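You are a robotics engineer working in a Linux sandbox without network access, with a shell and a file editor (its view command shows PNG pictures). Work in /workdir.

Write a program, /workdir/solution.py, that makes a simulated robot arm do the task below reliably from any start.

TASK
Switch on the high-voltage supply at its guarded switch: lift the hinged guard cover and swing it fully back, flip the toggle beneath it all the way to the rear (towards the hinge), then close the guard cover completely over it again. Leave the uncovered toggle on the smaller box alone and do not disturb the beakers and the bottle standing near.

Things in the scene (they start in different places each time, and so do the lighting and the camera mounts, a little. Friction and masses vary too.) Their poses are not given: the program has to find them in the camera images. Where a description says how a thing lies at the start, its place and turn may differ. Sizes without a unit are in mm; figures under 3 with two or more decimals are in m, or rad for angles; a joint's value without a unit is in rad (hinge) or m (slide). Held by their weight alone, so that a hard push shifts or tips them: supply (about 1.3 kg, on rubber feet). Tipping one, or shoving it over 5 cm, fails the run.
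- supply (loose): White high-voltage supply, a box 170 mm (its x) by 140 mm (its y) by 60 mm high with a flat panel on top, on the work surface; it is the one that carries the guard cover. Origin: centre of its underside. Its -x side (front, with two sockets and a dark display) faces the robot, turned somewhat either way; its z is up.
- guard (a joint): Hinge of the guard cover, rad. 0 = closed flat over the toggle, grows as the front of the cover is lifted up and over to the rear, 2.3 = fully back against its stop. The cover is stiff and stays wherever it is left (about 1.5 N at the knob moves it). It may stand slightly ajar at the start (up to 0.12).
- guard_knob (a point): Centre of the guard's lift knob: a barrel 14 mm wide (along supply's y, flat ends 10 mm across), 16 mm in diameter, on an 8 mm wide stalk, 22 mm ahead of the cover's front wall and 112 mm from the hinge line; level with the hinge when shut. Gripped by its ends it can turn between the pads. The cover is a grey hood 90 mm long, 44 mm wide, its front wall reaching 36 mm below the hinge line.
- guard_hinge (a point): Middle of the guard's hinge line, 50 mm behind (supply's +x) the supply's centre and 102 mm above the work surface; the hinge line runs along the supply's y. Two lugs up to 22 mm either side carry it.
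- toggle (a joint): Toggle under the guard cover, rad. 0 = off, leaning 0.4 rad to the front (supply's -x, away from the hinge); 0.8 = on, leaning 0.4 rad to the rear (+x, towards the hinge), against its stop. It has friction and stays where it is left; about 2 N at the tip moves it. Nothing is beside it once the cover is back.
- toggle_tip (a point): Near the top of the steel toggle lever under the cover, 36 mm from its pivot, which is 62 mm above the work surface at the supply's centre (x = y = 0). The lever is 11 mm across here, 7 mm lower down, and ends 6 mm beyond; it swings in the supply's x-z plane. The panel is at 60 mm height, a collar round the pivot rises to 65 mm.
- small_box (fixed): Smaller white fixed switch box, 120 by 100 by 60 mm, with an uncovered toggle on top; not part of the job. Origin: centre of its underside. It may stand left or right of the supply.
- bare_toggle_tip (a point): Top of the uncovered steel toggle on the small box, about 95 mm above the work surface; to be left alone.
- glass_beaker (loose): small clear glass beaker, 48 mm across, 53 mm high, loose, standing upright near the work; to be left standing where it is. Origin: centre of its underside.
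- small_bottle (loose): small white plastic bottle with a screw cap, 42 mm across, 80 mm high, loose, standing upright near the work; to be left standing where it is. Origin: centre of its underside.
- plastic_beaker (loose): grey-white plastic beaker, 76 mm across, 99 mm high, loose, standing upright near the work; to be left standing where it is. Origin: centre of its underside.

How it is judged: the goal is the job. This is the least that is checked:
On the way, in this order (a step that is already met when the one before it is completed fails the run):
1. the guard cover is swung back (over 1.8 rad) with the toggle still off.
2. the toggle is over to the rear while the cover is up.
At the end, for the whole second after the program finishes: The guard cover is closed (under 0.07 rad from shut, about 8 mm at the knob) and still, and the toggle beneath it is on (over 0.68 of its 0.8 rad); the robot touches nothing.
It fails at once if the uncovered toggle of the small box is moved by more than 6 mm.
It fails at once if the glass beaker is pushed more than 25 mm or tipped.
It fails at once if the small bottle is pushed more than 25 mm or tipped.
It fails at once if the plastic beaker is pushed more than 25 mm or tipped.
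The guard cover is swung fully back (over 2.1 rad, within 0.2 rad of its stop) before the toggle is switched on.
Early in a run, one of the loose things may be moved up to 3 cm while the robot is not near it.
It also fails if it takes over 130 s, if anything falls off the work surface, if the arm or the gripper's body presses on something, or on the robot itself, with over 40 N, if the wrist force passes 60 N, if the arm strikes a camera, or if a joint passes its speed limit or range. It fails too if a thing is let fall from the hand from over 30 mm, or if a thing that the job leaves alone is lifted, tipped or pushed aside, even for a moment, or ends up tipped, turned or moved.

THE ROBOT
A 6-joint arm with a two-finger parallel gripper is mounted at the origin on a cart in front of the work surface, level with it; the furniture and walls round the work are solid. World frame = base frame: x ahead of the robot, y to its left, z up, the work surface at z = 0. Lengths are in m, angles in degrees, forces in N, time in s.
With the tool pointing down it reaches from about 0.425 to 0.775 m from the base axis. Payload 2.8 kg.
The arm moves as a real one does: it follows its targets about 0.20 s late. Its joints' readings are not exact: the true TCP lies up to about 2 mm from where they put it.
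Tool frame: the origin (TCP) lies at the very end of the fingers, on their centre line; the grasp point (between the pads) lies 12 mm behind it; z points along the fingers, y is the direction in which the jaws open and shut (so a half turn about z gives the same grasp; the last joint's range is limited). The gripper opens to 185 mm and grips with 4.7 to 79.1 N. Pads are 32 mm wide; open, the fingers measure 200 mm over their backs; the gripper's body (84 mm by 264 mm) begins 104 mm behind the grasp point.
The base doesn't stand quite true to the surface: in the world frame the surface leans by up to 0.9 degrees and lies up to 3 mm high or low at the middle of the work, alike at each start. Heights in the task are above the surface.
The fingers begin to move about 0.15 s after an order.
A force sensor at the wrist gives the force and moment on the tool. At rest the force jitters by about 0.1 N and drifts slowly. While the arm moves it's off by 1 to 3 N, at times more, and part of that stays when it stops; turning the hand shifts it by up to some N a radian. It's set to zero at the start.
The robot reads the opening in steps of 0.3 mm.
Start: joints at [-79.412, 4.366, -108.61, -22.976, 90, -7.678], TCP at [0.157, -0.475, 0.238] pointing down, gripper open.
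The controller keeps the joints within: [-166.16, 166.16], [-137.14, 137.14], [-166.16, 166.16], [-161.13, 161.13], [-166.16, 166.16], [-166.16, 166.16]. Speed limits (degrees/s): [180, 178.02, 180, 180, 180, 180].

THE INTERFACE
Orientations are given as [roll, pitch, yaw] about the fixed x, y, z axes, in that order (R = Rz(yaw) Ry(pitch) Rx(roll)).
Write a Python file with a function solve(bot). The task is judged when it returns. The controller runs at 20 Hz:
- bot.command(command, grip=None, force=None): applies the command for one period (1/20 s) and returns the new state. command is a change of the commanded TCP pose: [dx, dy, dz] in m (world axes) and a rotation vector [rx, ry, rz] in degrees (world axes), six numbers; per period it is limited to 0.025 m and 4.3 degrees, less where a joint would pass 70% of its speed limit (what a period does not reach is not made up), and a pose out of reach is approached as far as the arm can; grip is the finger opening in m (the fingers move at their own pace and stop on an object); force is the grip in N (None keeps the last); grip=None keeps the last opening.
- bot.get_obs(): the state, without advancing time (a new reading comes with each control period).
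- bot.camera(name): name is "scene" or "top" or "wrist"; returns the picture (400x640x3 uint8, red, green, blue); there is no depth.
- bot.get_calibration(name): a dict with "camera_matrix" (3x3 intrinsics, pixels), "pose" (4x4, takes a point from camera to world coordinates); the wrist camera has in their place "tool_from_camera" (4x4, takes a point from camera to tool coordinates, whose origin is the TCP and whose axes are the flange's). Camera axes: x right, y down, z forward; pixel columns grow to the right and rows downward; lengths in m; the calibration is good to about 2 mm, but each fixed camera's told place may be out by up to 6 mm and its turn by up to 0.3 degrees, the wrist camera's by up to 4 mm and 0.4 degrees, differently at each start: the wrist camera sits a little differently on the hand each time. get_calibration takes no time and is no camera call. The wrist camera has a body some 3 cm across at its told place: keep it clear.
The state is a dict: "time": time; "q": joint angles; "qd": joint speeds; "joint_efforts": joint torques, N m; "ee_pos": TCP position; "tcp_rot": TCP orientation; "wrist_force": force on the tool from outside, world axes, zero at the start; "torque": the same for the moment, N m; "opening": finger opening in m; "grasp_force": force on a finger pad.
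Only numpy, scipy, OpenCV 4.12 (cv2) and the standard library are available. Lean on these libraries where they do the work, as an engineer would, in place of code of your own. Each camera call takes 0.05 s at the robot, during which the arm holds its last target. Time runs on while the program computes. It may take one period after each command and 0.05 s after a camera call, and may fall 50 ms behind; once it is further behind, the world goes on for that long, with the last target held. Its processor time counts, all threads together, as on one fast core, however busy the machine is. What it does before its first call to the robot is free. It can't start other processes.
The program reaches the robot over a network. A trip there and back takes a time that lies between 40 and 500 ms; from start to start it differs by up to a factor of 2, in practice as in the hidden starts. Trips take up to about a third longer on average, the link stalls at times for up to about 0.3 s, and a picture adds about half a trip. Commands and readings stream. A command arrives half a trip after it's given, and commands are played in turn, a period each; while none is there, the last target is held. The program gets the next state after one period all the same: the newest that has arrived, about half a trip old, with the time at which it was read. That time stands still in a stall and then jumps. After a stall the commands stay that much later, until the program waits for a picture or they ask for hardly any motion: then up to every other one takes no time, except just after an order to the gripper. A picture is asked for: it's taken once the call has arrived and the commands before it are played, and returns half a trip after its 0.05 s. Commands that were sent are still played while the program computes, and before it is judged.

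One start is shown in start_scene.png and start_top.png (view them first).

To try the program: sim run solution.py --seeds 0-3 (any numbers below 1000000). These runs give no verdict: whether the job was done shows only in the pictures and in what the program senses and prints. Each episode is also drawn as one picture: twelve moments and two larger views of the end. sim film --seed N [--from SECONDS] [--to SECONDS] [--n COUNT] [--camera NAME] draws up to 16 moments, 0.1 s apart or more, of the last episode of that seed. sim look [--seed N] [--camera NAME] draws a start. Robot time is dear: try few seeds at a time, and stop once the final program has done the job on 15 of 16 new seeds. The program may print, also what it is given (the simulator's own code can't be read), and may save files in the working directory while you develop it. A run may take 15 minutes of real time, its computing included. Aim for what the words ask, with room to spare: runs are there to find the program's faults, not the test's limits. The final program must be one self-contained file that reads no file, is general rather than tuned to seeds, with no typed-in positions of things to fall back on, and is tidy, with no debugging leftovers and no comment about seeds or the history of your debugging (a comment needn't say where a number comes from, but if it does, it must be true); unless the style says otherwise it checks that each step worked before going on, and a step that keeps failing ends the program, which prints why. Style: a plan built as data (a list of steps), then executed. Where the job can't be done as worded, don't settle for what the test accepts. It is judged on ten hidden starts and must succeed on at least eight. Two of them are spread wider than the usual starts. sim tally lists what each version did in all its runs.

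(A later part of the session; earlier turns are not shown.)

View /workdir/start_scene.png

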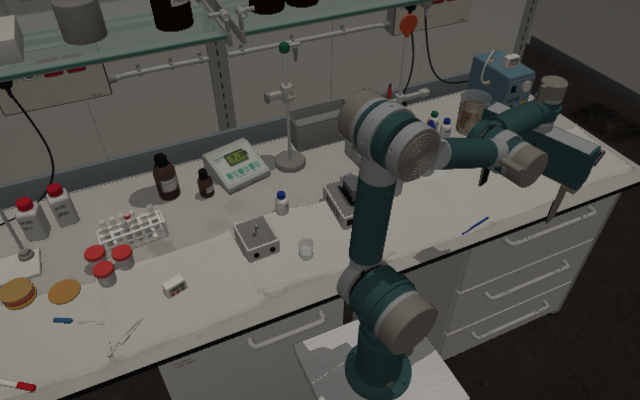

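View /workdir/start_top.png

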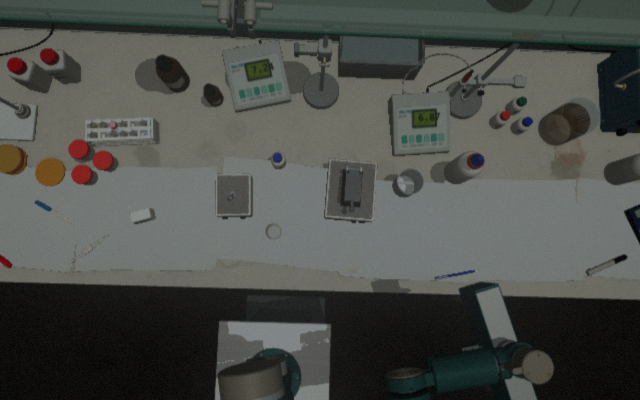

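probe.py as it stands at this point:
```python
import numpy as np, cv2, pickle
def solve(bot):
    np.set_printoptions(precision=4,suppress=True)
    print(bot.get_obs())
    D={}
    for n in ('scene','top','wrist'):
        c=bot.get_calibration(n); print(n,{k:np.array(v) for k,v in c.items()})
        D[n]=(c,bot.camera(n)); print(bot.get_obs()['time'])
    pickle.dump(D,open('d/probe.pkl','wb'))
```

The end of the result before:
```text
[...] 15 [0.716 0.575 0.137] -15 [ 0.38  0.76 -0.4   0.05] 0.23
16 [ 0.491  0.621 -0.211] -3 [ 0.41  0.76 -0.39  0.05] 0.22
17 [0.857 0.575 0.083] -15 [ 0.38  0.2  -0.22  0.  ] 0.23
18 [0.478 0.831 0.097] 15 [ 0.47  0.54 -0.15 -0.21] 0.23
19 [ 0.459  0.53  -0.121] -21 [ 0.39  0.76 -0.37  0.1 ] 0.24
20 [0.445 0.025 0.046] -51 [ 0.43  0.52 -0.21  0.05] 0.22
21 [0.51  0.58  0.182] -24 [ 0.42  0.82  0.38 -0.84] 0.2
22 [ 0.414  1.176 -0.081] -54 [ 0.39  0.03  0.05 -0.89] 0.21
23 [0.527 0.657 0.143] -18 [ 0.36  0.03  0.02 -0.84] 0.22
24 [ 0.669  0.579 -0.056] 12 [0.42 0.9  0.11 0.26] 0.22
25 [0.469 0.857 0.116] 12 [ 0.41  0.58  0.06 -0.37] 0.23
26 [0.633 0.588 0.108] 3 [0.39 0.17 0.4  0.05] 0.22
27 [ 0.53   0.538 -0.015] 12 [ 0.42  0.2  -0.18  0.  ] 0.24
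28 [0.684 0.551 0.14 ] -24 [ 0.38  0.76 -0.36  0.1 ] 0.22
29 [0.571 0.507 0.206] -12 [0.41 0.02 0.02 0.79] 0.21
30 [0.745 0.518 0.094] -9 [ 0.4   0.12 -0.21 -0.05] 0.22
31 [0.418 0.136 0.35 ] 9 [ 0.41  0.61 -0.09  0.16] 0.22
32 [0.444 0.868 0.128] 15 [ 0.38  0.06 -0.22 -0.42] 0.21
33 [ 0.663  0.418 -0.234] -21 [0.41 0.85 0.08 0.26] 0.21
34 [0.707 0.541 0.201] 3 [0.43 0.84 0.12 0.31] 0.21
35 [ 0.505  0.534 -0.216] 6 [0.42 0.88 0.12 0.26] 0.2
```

```bash
cd /workdir; python3 -c "
import pickle,cv2,numpy as np
D=pickle.load(open('d/probe.pkl','rb'))
cv2.imwrite('m.png',np.vstack([cv2.resize(cv2.convertScaleAbs(D[n][1][...,::-1],alpha=1.5),None,fx=2.5,fy=2.5,interpolation=cv2.INTER_CUBIC) for n in ('scene','top')]))
cv2.imwrite('m2.png',cv2.resize(D['wrist'][1][...,::-1],None,fx=2.5,fy=2.5,interpolation=cv2.INTER_CUBIC))"
```

View /workdir/m.png

View /workdir/m2.png

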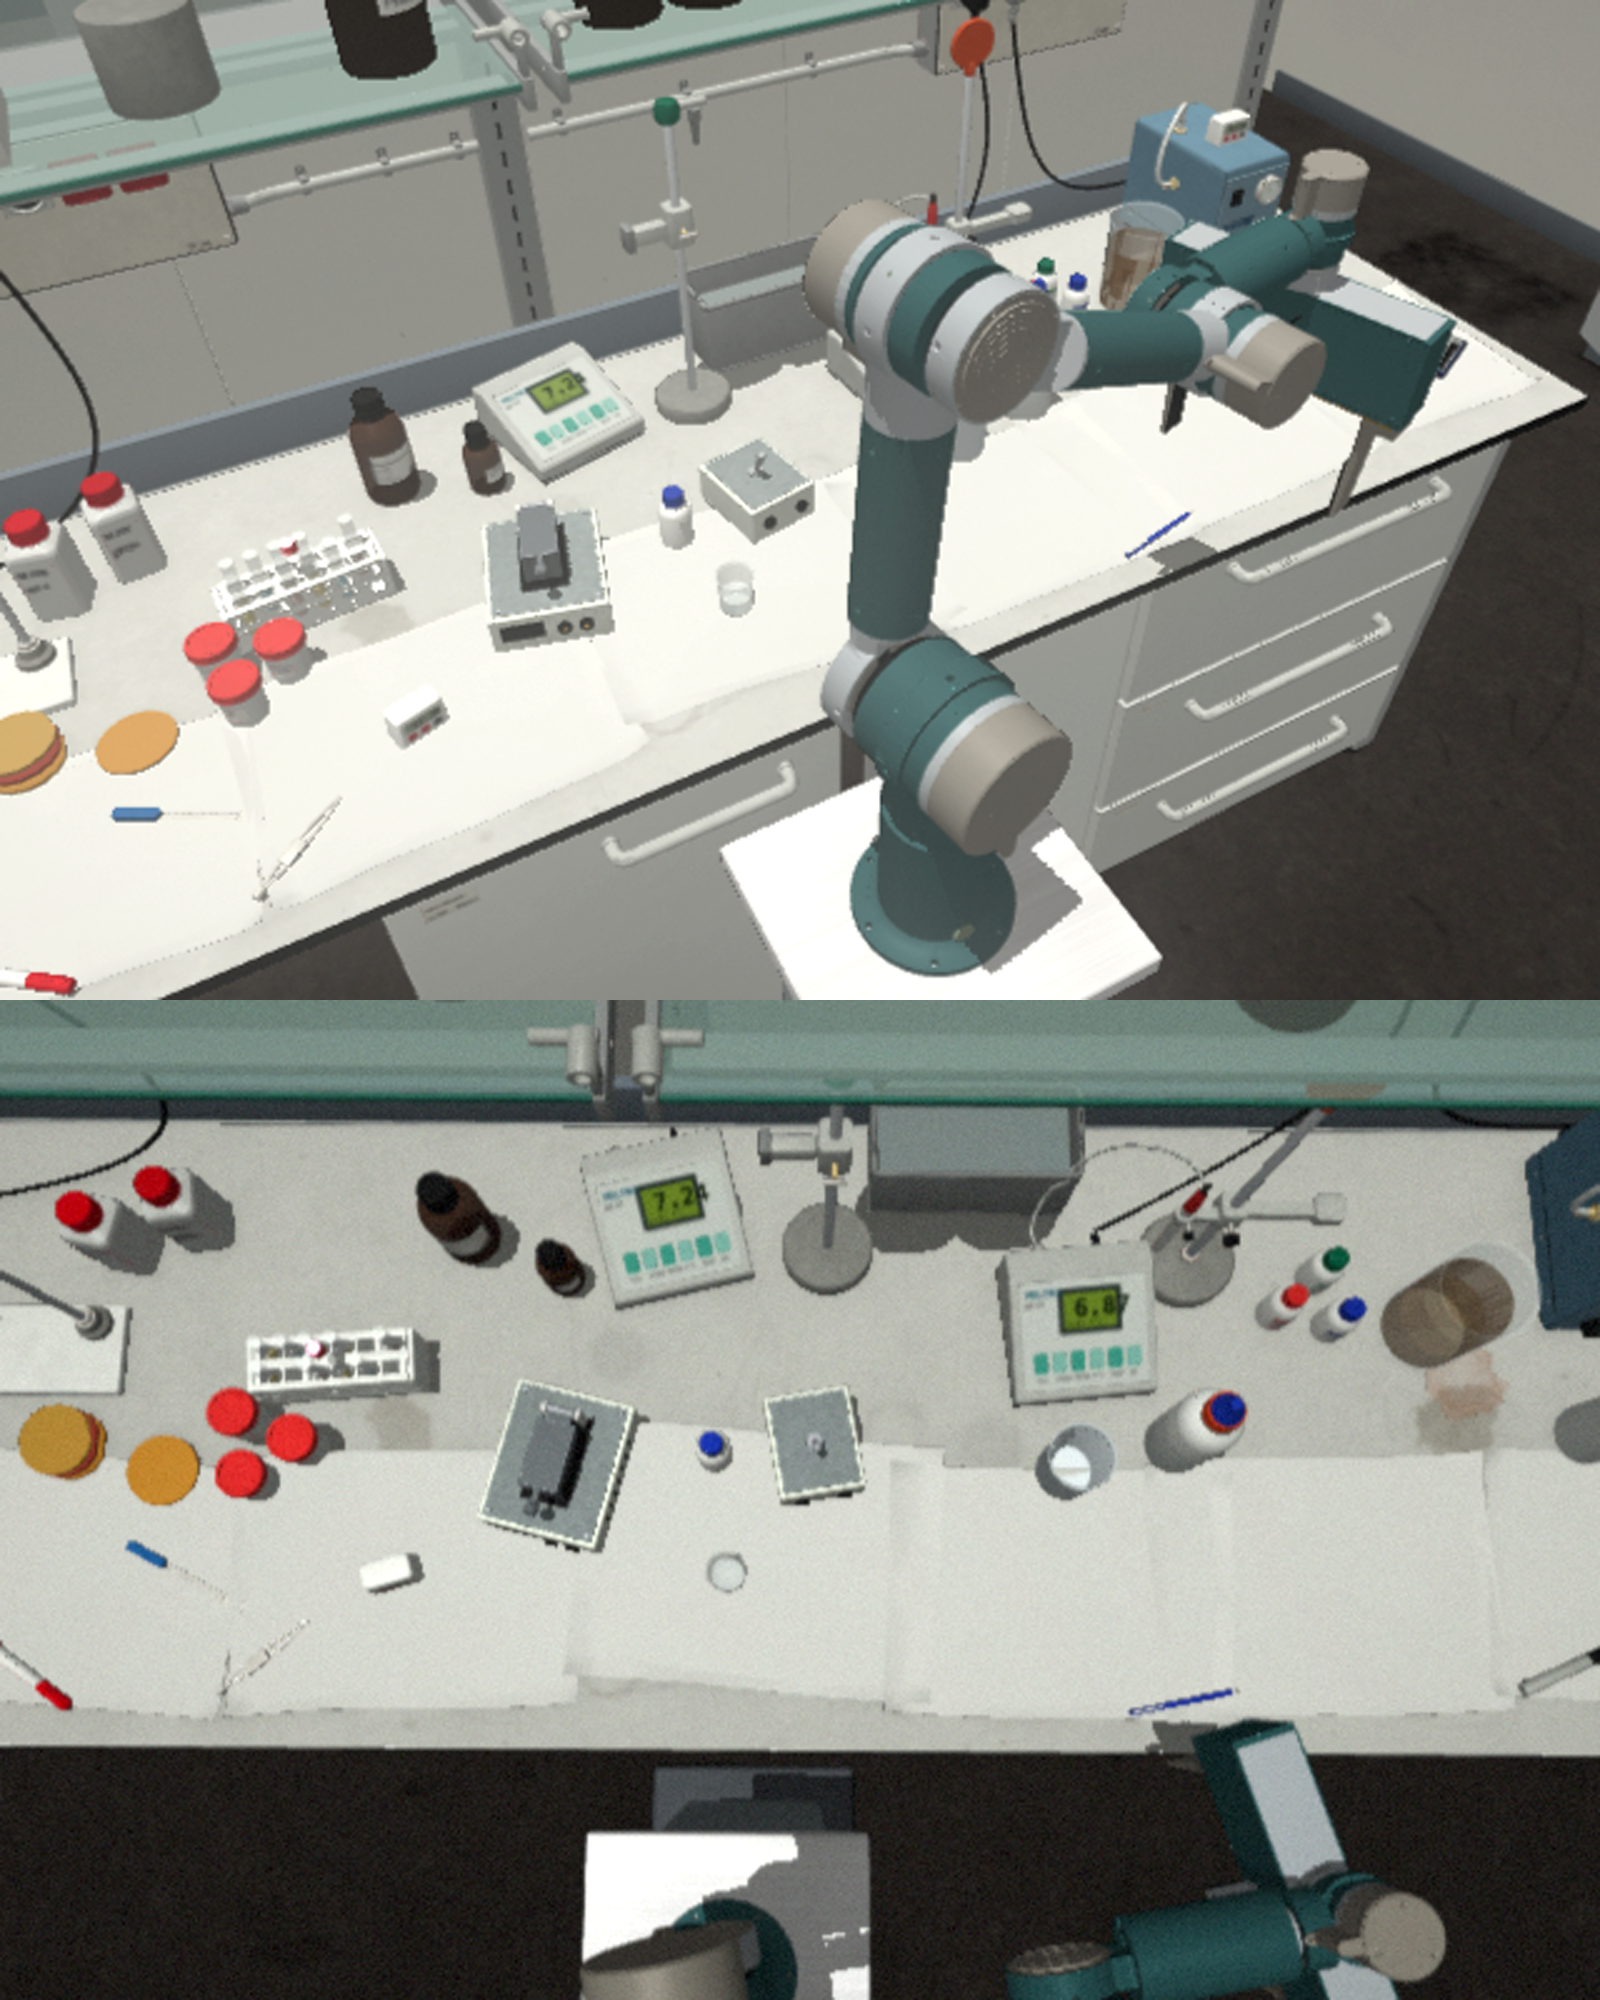

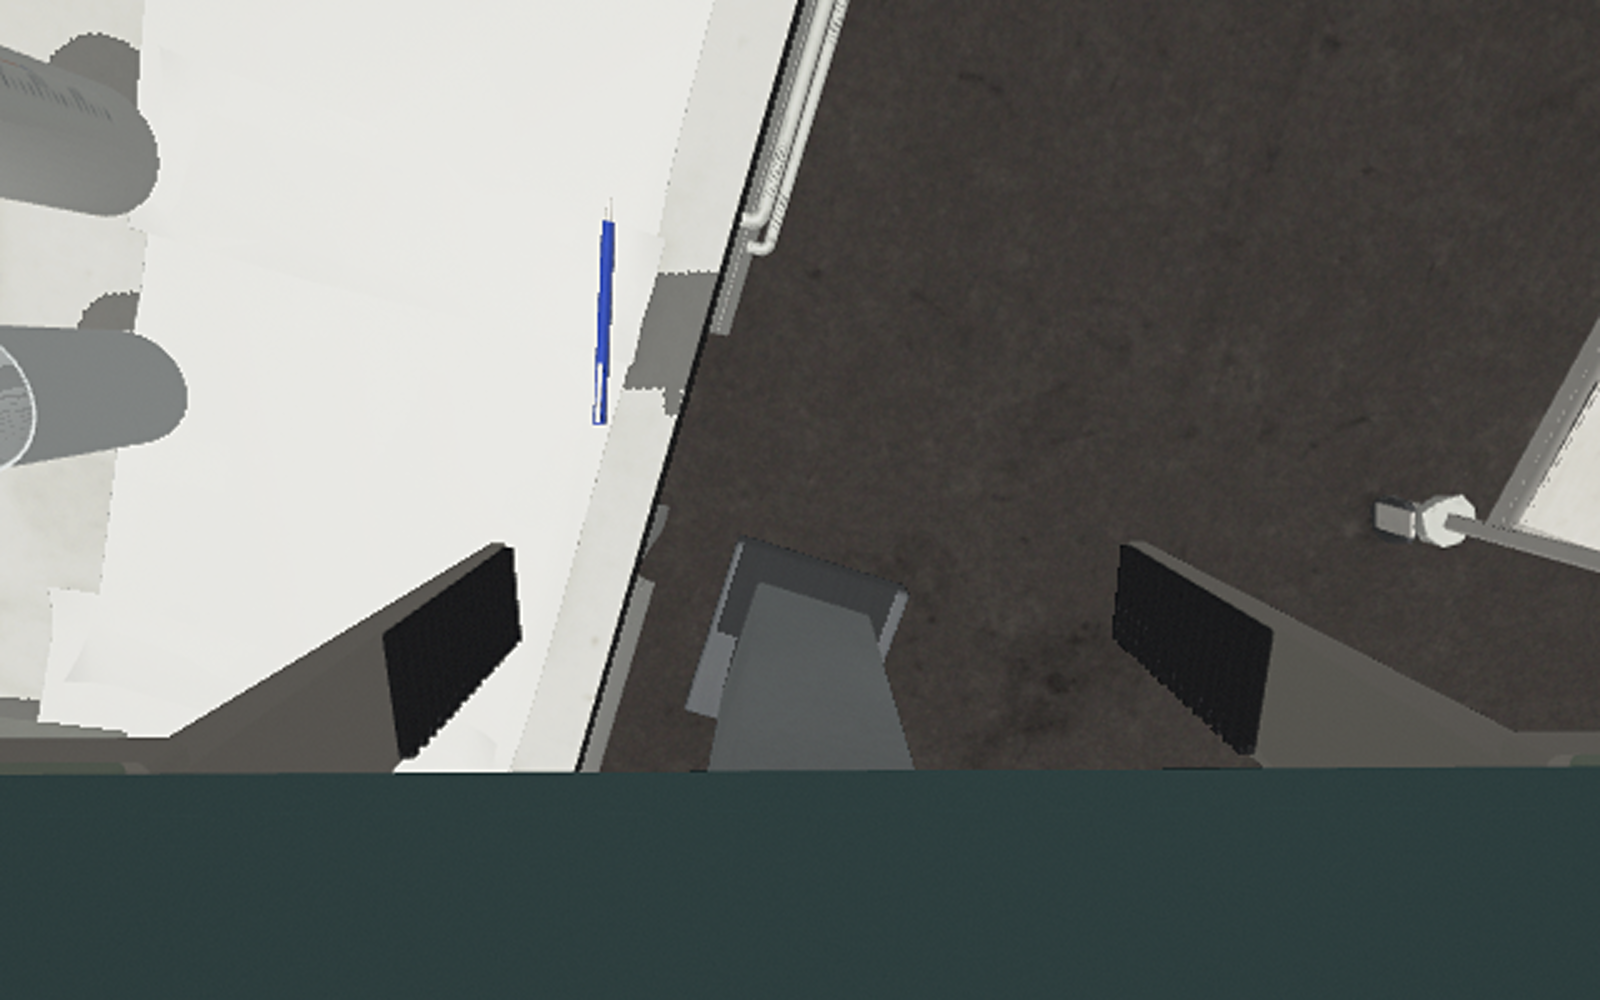

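```bash
cd /workdir; cat > tri.py <<'E'
import pickle,numpy as np
D=pickle.load(open('d/probe.pkl','rb'))
def ray(n,uv):
    c=D[n][0];K=np.array(c['camera_matrix']);T=np.array(c['pose']);d=T[:3,:3]@np.linalg.solve(K,[uv[0]/2.5,uv[1]/2.5,1]);return T[:3,3],d/np.linalg.norm(d)
for nm,a,b in(('shelf',(520,88),(595,100)),('stand',(666,110),(838,80)),('clamp',(628,238),(765,145)),('brown',(368,395),(437,190)),('brk',(518,38),(582,78))):
    A=0;B=0
    for o,d in(ray('scene',a),ray('top',b)):
        M=np.eye(3)-np.outer(d,d);A=A+M;B=B+M@o
    print(nm,np.linalg.solve(A,B))
o,d=ray('top',(1175,440));p=o-d*o[2]/d[2];print(p);o,d=ray('top',(1228,408));print(o+d*(p[1]-o[1])/d[1])
E
python3 tri.py
cat det.py | sed '/^if __name__/,$d' > probe.py; cat >> probe.py <<'E'
import pickle
from scipy.spatial.transform import Rotation as Rot
def solve(bot):
    c=bot.get_calibration('top'); top=bot.camera('top')
    (v,x,y,yaw),_=find_rim(top,np.array(c['camera_matrix']),np.array(c['pose']),(0.6,0),0.48,0.002,np.radians(np.arange(-54,55,3)))
    print(v,x,y,yaw)
    o=bot.get_obs(); S={'p':o['ee_pos'].copy(),'R':Rot.from_euler('xyz',o['tcp_rot'],degrees=True)}; log=[]; views=[]
    def move(p,R,g=None):
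        dp=np.array(p)-S['p']; dr=(R*S['R'].inv()).as_rotvec(degrees=True)
        n=int(max(np.linalg.norm(dp)/0.008,np.linalg.norm(dr)/1.5,12))
        s=np.diff((1-np.cos(np.linspace(0,np.pi,n+1)))/2)
        for k in list(s)+[0]*16:
            S['p']=S['p']+dp*k
            log.append((S['p'].copy(),bot.command(np.r_[dp,dr]*k,grip=g)))
        S['R']=R
    def look():
        im=bot.camera('wrist'); o=bot.command(np.zeros(6)); views.append((im,o)); print(o['time'],o['ee_pos']-S['p'],o['q'],o['wrist_force'])
    Z=Rot.from_euler('z',yaw); W=lambda *a:Z.apply(a)+[x,y,0]
    RR=lambda t,a=0:Z*Rot.from_euler('z',a,degrees=True)*Rot.from_euler('y',-t,degrees=True)*Rot.from_euler('x',180,degrees=True)
    move([0.42,-0.25,0.25],Rot.from_euler('xyz',[180,0,-30],degrees=True))
    move(W(-.03,0,.22),RR(0));look()
    move(W(-.03,0,.14),RR(0));look()
    move(W(-.062,0,.13),RR(0),.04);look()
    move(W(-.07,0,.13),RR(20),.04);look()
    move(W(-.07,0,.13),RR(20),.014);look()
    move(W(-.07,0,.13),RR(20),0.0);look()
    move(W(0,0,.15),RR(0,70),.185);look()
    move(W(0,0,.15),RR(0,-70),.185);look()
    move(W(0.06,0,.2),RR(20),.185);look()
    pickle.dump((views,log,bot.get_calibration('wrist'),(x,y,yaw),top,c),open('d/p%d.pkl'%(y<0),'wb'))
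E
sim run probe.py --seeds 0-1
python3 -c "
import pickle,cv2,numpy as np
for k in 0,1:
  v=pickle.load(open(f'd/p{k}.pkl','rb'))[0]
  c=[i[0][...,::-1] for i in v]
  cv2.imwrite(f'm{k}.png',np.vstack([np.hstack(c[i:i+3]) for i in range(0,9,3)]))"
```

View /workdir/m0.png

View /workdir/m1.png

```text
shelf [0.75762548 0.07156381 0.54006132]
stand [ 0.82591694 -0.11593506  0.44234022]
clamp [ 0.8439064  -0.0501256   0.27712115]
brown [0.84978324 0.31340882 0.15609249]
brk [0.74314661 0.06880213 0.59930652]
[ 0.6059668  -0.52396245  0.        ]
[ 0.60303079 -0.52396245  0.1799018 ]
seed 0: ran (33.52 s, 0.2 s of it while the program computed)
  peaks (forces smoothed over 0.04 s; joint_speed as a share of its limit): {'wrist_N': 1.71, 'joint_speed': 0.47}
  printed:
    0.7243447303771973 0.5698310001055334 0.1965040239928122 -0.2617993877991494
    7.8917 [ 8.11395115e-05 -4.79178239e-04  7.78798049e-04] [ 14.03684352  17.13614528 -96.50095719 -23.72508735  89.93503267
      29.03469375] [-4.72578699 -1.51879356 -0.06138688]
    9.95 [ 0.00010295 -0.00049702  0.0008015 ] [  14.03562837   23.85284488 -105.59383046  -39.53531727   89.93289718
       29.03529379] [-4.86350889 -1.58561941  0.16996655]
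    12.0 [ 6.65347944e-05 -4.78446344e-04  7.43184000e-04] [  15.66489812   21.74108515 -111.90730774  -43.72930973   89.93183142
       30.66232803] [-4.90187597 -1.48111032 -0.05156572]
    14.0583 [ 0.00012482 -0.00048665  0.00083289] [  22.17891778   26.05261888 -131.54816005  -83.86021535   77.99570803
       35.46322604] [-4.47992572 -1.49343267 -1.52777926]
    16.1 [ 9.55652904e-05 -4.75010690e-04  8.03285913e-04] [  22.18145764   26.05428915 -131.55071733  -83.86084077   77.99521021
       35.46303143] [-4.27319798 -1.54378453 -1.3939893 ]
    18.1 [ 7.93521876e-05 -4.74845196e-04  7.76515324e-04] [  22.18169855   26.05590837 -131.55191745  -83.86034202   77.99604362
       35.46213899] [-4.39206105 -1.63161175 -1.58651216]
    21.9583 [ 8.63412715e-05 -5.06670376e-04  7.70432312e-04] [ 12.58622005  26.04101638 -99.29289738 -35.42475618  90.0568624
     -42.41366963] [-5.74863635 -7.26207044  0.01443781]
    27.9917 [ 0.00010361 -0.00052938  0.00075821] [ 12.65934686  26.09030396 -99.09873422 -35.15909573  89.89491841
      97.6627593 ] [ 1.06268656 -0.17455648 -0.04491634]
    31.8167 [ 0.00012657 -0.00053112  0.000827  ] [  14.30935955   26.82303422 -106.24726399  -60.77196212   80.28966876
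       27.79873031] [-4.28921187 -1.44807347 -1.39078452]
seed 1: ran (34.13 s, 0.18 s of it while the program computed)
  peaks (forces smoothed over 0.04 s; joint_speed as a share of its limit): {'wrist_N': 1.15, 'joint_speed': 0.47}
  printed:
    0.7953788638114929 0.4811687112929236 -0.21651587661004318 0.05235987755982989
    6.4167 [ 7.56111315e-05 -4.81198390e-04  7.62753071e-04] [ -33.52976398    5.78577389 -111.12508142  -27.00362113   90.0531104
      -36.52861515] [1.04228831 4.21110621 0.08239707]
    8.7167 [ 8.96691379e-05 -4.76223865e-04  8.00054933e-04] [ -33.52836892   14.03337083 -121.06976984  -45.20203111   90.053072
      -36.52907328] [1.14112789 4.30376331 0.11844334]
    10.9833 [ 0.00014131 -0.00040955  0.00079047] [ -35.85261649   11.79571634 -127.30406482  -49.19528631   90.07515252
      -38.85220903] [1.4109102  4.26955477 0.07644269]
    13.2417 [ 9.31498130e-05 -4.97471662e-04  8.03539490e-04] [ -45.50768723   16.8782026  -148.52413264  -89.05098695  104.91256983
      -46.71103301] [0.09979566 4.11543754 1.22317183]
    15.5333 [ 8.82792790e-05 -4.91384154e-04  7.85495925e-04] [ -45.50812803   16.88064857 -148.52488505  -89.05191107  104.91346475
      -46.71181394] [0.1360359  4.2304627  1.04457727]
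    17.8167 [ 7.22139312e-05 -4.90365534e-04  7.86120745e-04] [ -45.50895987   16.87894731 -148.52734344  -89.05256587  104.91255816
      -46.71030976] [-1.29657228e-03  4.18864913e+00  1.00849204e+00]
    21.925 [ 9.85138367e-05 -4.51592379e-04  7.92058787e-04] [ -31.59800002   16.30712808 -114.7842547   -41.0786671    90.11103259
     -104.60244719] [-2.25782982  6.4143388  -0.00750726]
    28.2333 [ 9.95034311e-05 -4.52454372e-04  7.54749544e-04] [ -31.50020149   16.30747938 -114.88392982  -41.26726178   89.92785621
       35.49791875] [0.41368668 0.29258383 0.07920068]
    32.3167 [ 5.72240038e-05 -4.89790522e-04  7.61248526e-04] [ -33.91999351   16.6982384  -122.00146376  -65.02125799  101.90473329
      -35.2030706 ] [-0.1920446   4.14817674  1.17956371]
seed 0 drawn, picture: /workdir/pics/film_3_0.png
seed 1 drawn, picture: /workdir/pics/film_3_1.png
2 run
```

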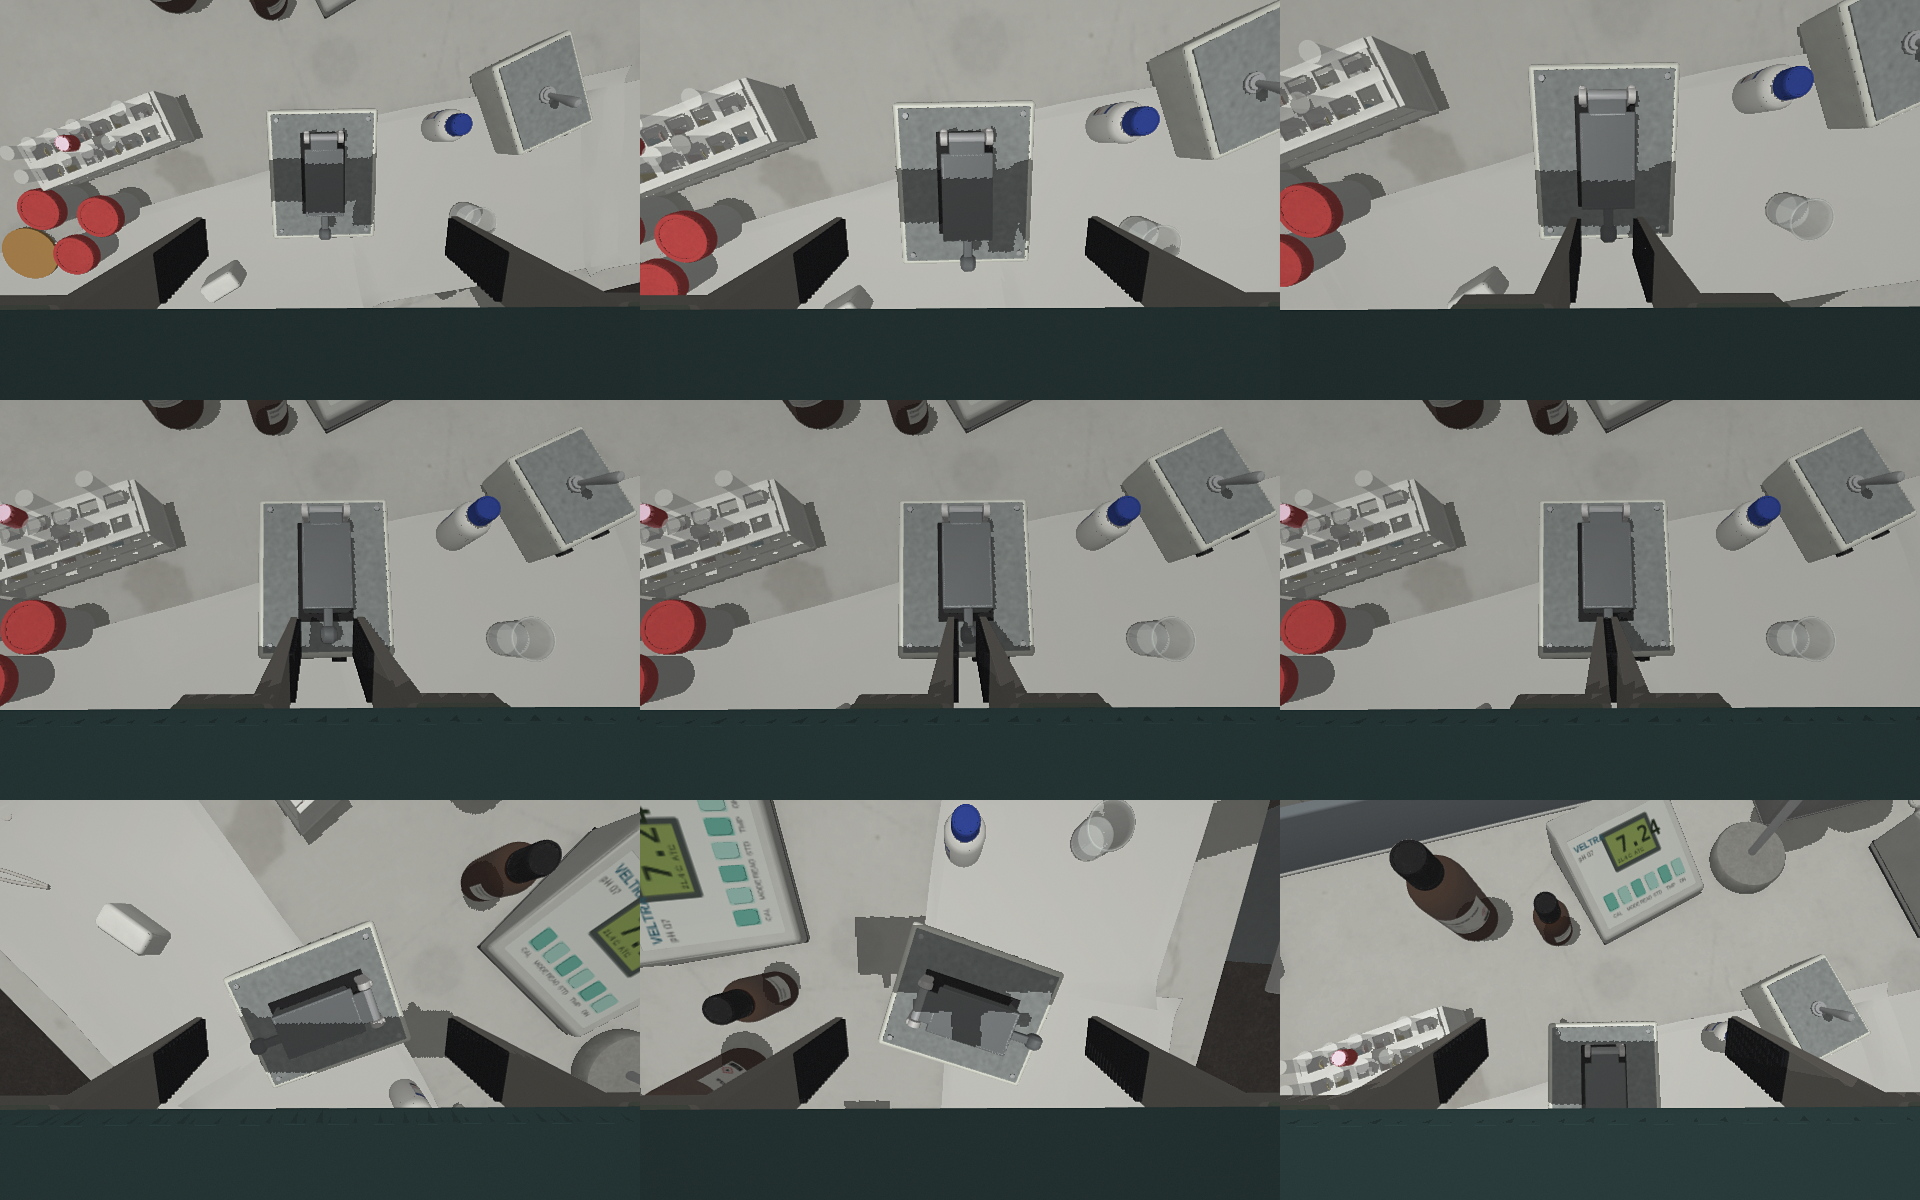

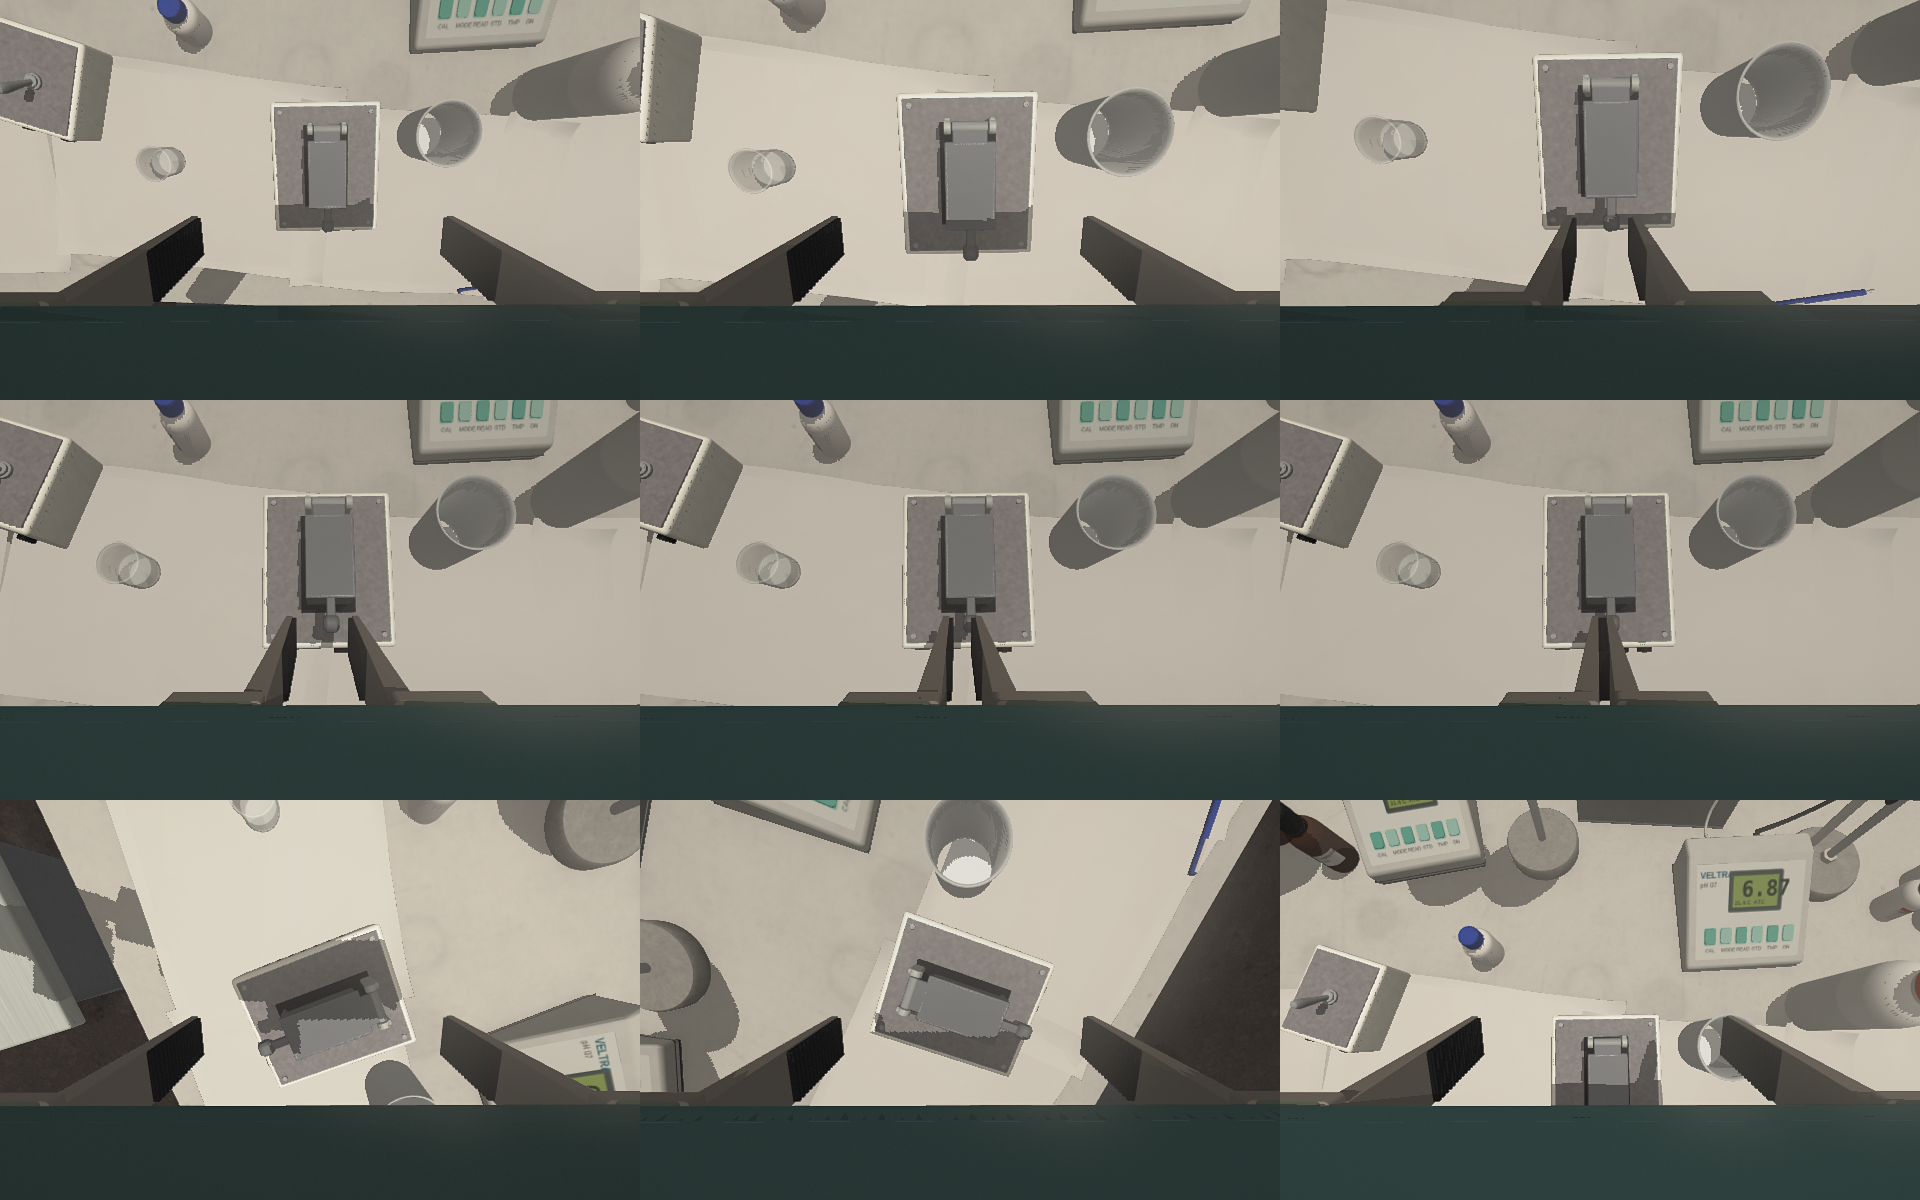

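View /workdir/pics/film_3_1.png

```bash
cd /workdir; python3 -c "
import pickle,cv2,numpy as np
r=[]
for k in 0,1:
  v=pickle.load(open(f'd/p{k}.pkl','rb'))[0]
  r.append(np.hstack([cv2.resize(v[i][0][80:300,220:430,::-1],None,fx=3.2,fy=3.2,interpolation=cv2.INTER_CUBIC) for i in (1,3,7)]))
cv2.imwrite('m.png',np.vstack(r))"
cat > kin.py <<'E'
import pickle,numpy as np
from scipy.spatial.transform import Rotation as Rot
L=[o for k in(0,1) for _,o in pickle.load(open(f'd/p{k}.pkl','rb'))[1]]
A=[];B=[]
for o in L:
    q=np.radians(o['q']);r=np.array([np.cos(q[0]),np.sin(q[0]),0]);t=np.array([-r[1],r[0],0]);z=np.array([0,0,1.])
    d=lambda a:r*np.sin(a)+z*np.cos(a)
    R=Rot.from_euler('xyz',o['tcp_rot'],degrees=True).as_matrix()
    A.append(np.c_[z,d(q[1]),d(q[1]-q[2]),d(q[1]-q[2]+q[3]),t,R[:,2]]);B.append(o['ee_pos'])
A=np.vstack(A);B=np.hstack(B);x=np.linalg.lstsq(A,B)[0];print(x,np.abs(A@x-B).max())
E
python3 kin.py
```

View /workdir/m.png

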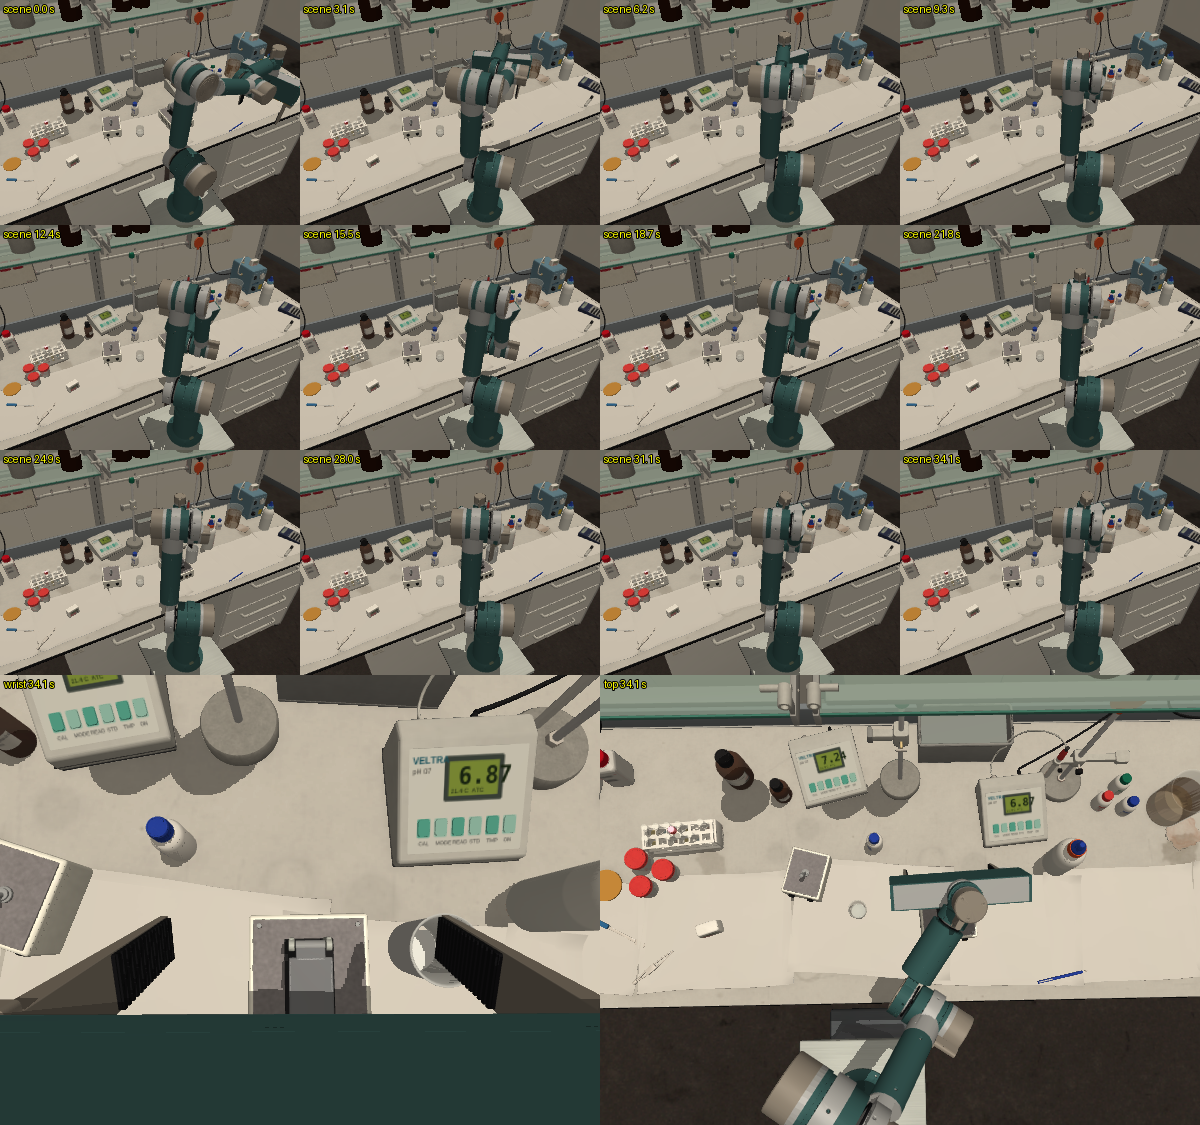

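```text
[0.26358 0.36394 0.2775  0.21233 0.06682 0.27965] 7.771561172376096e-16
```

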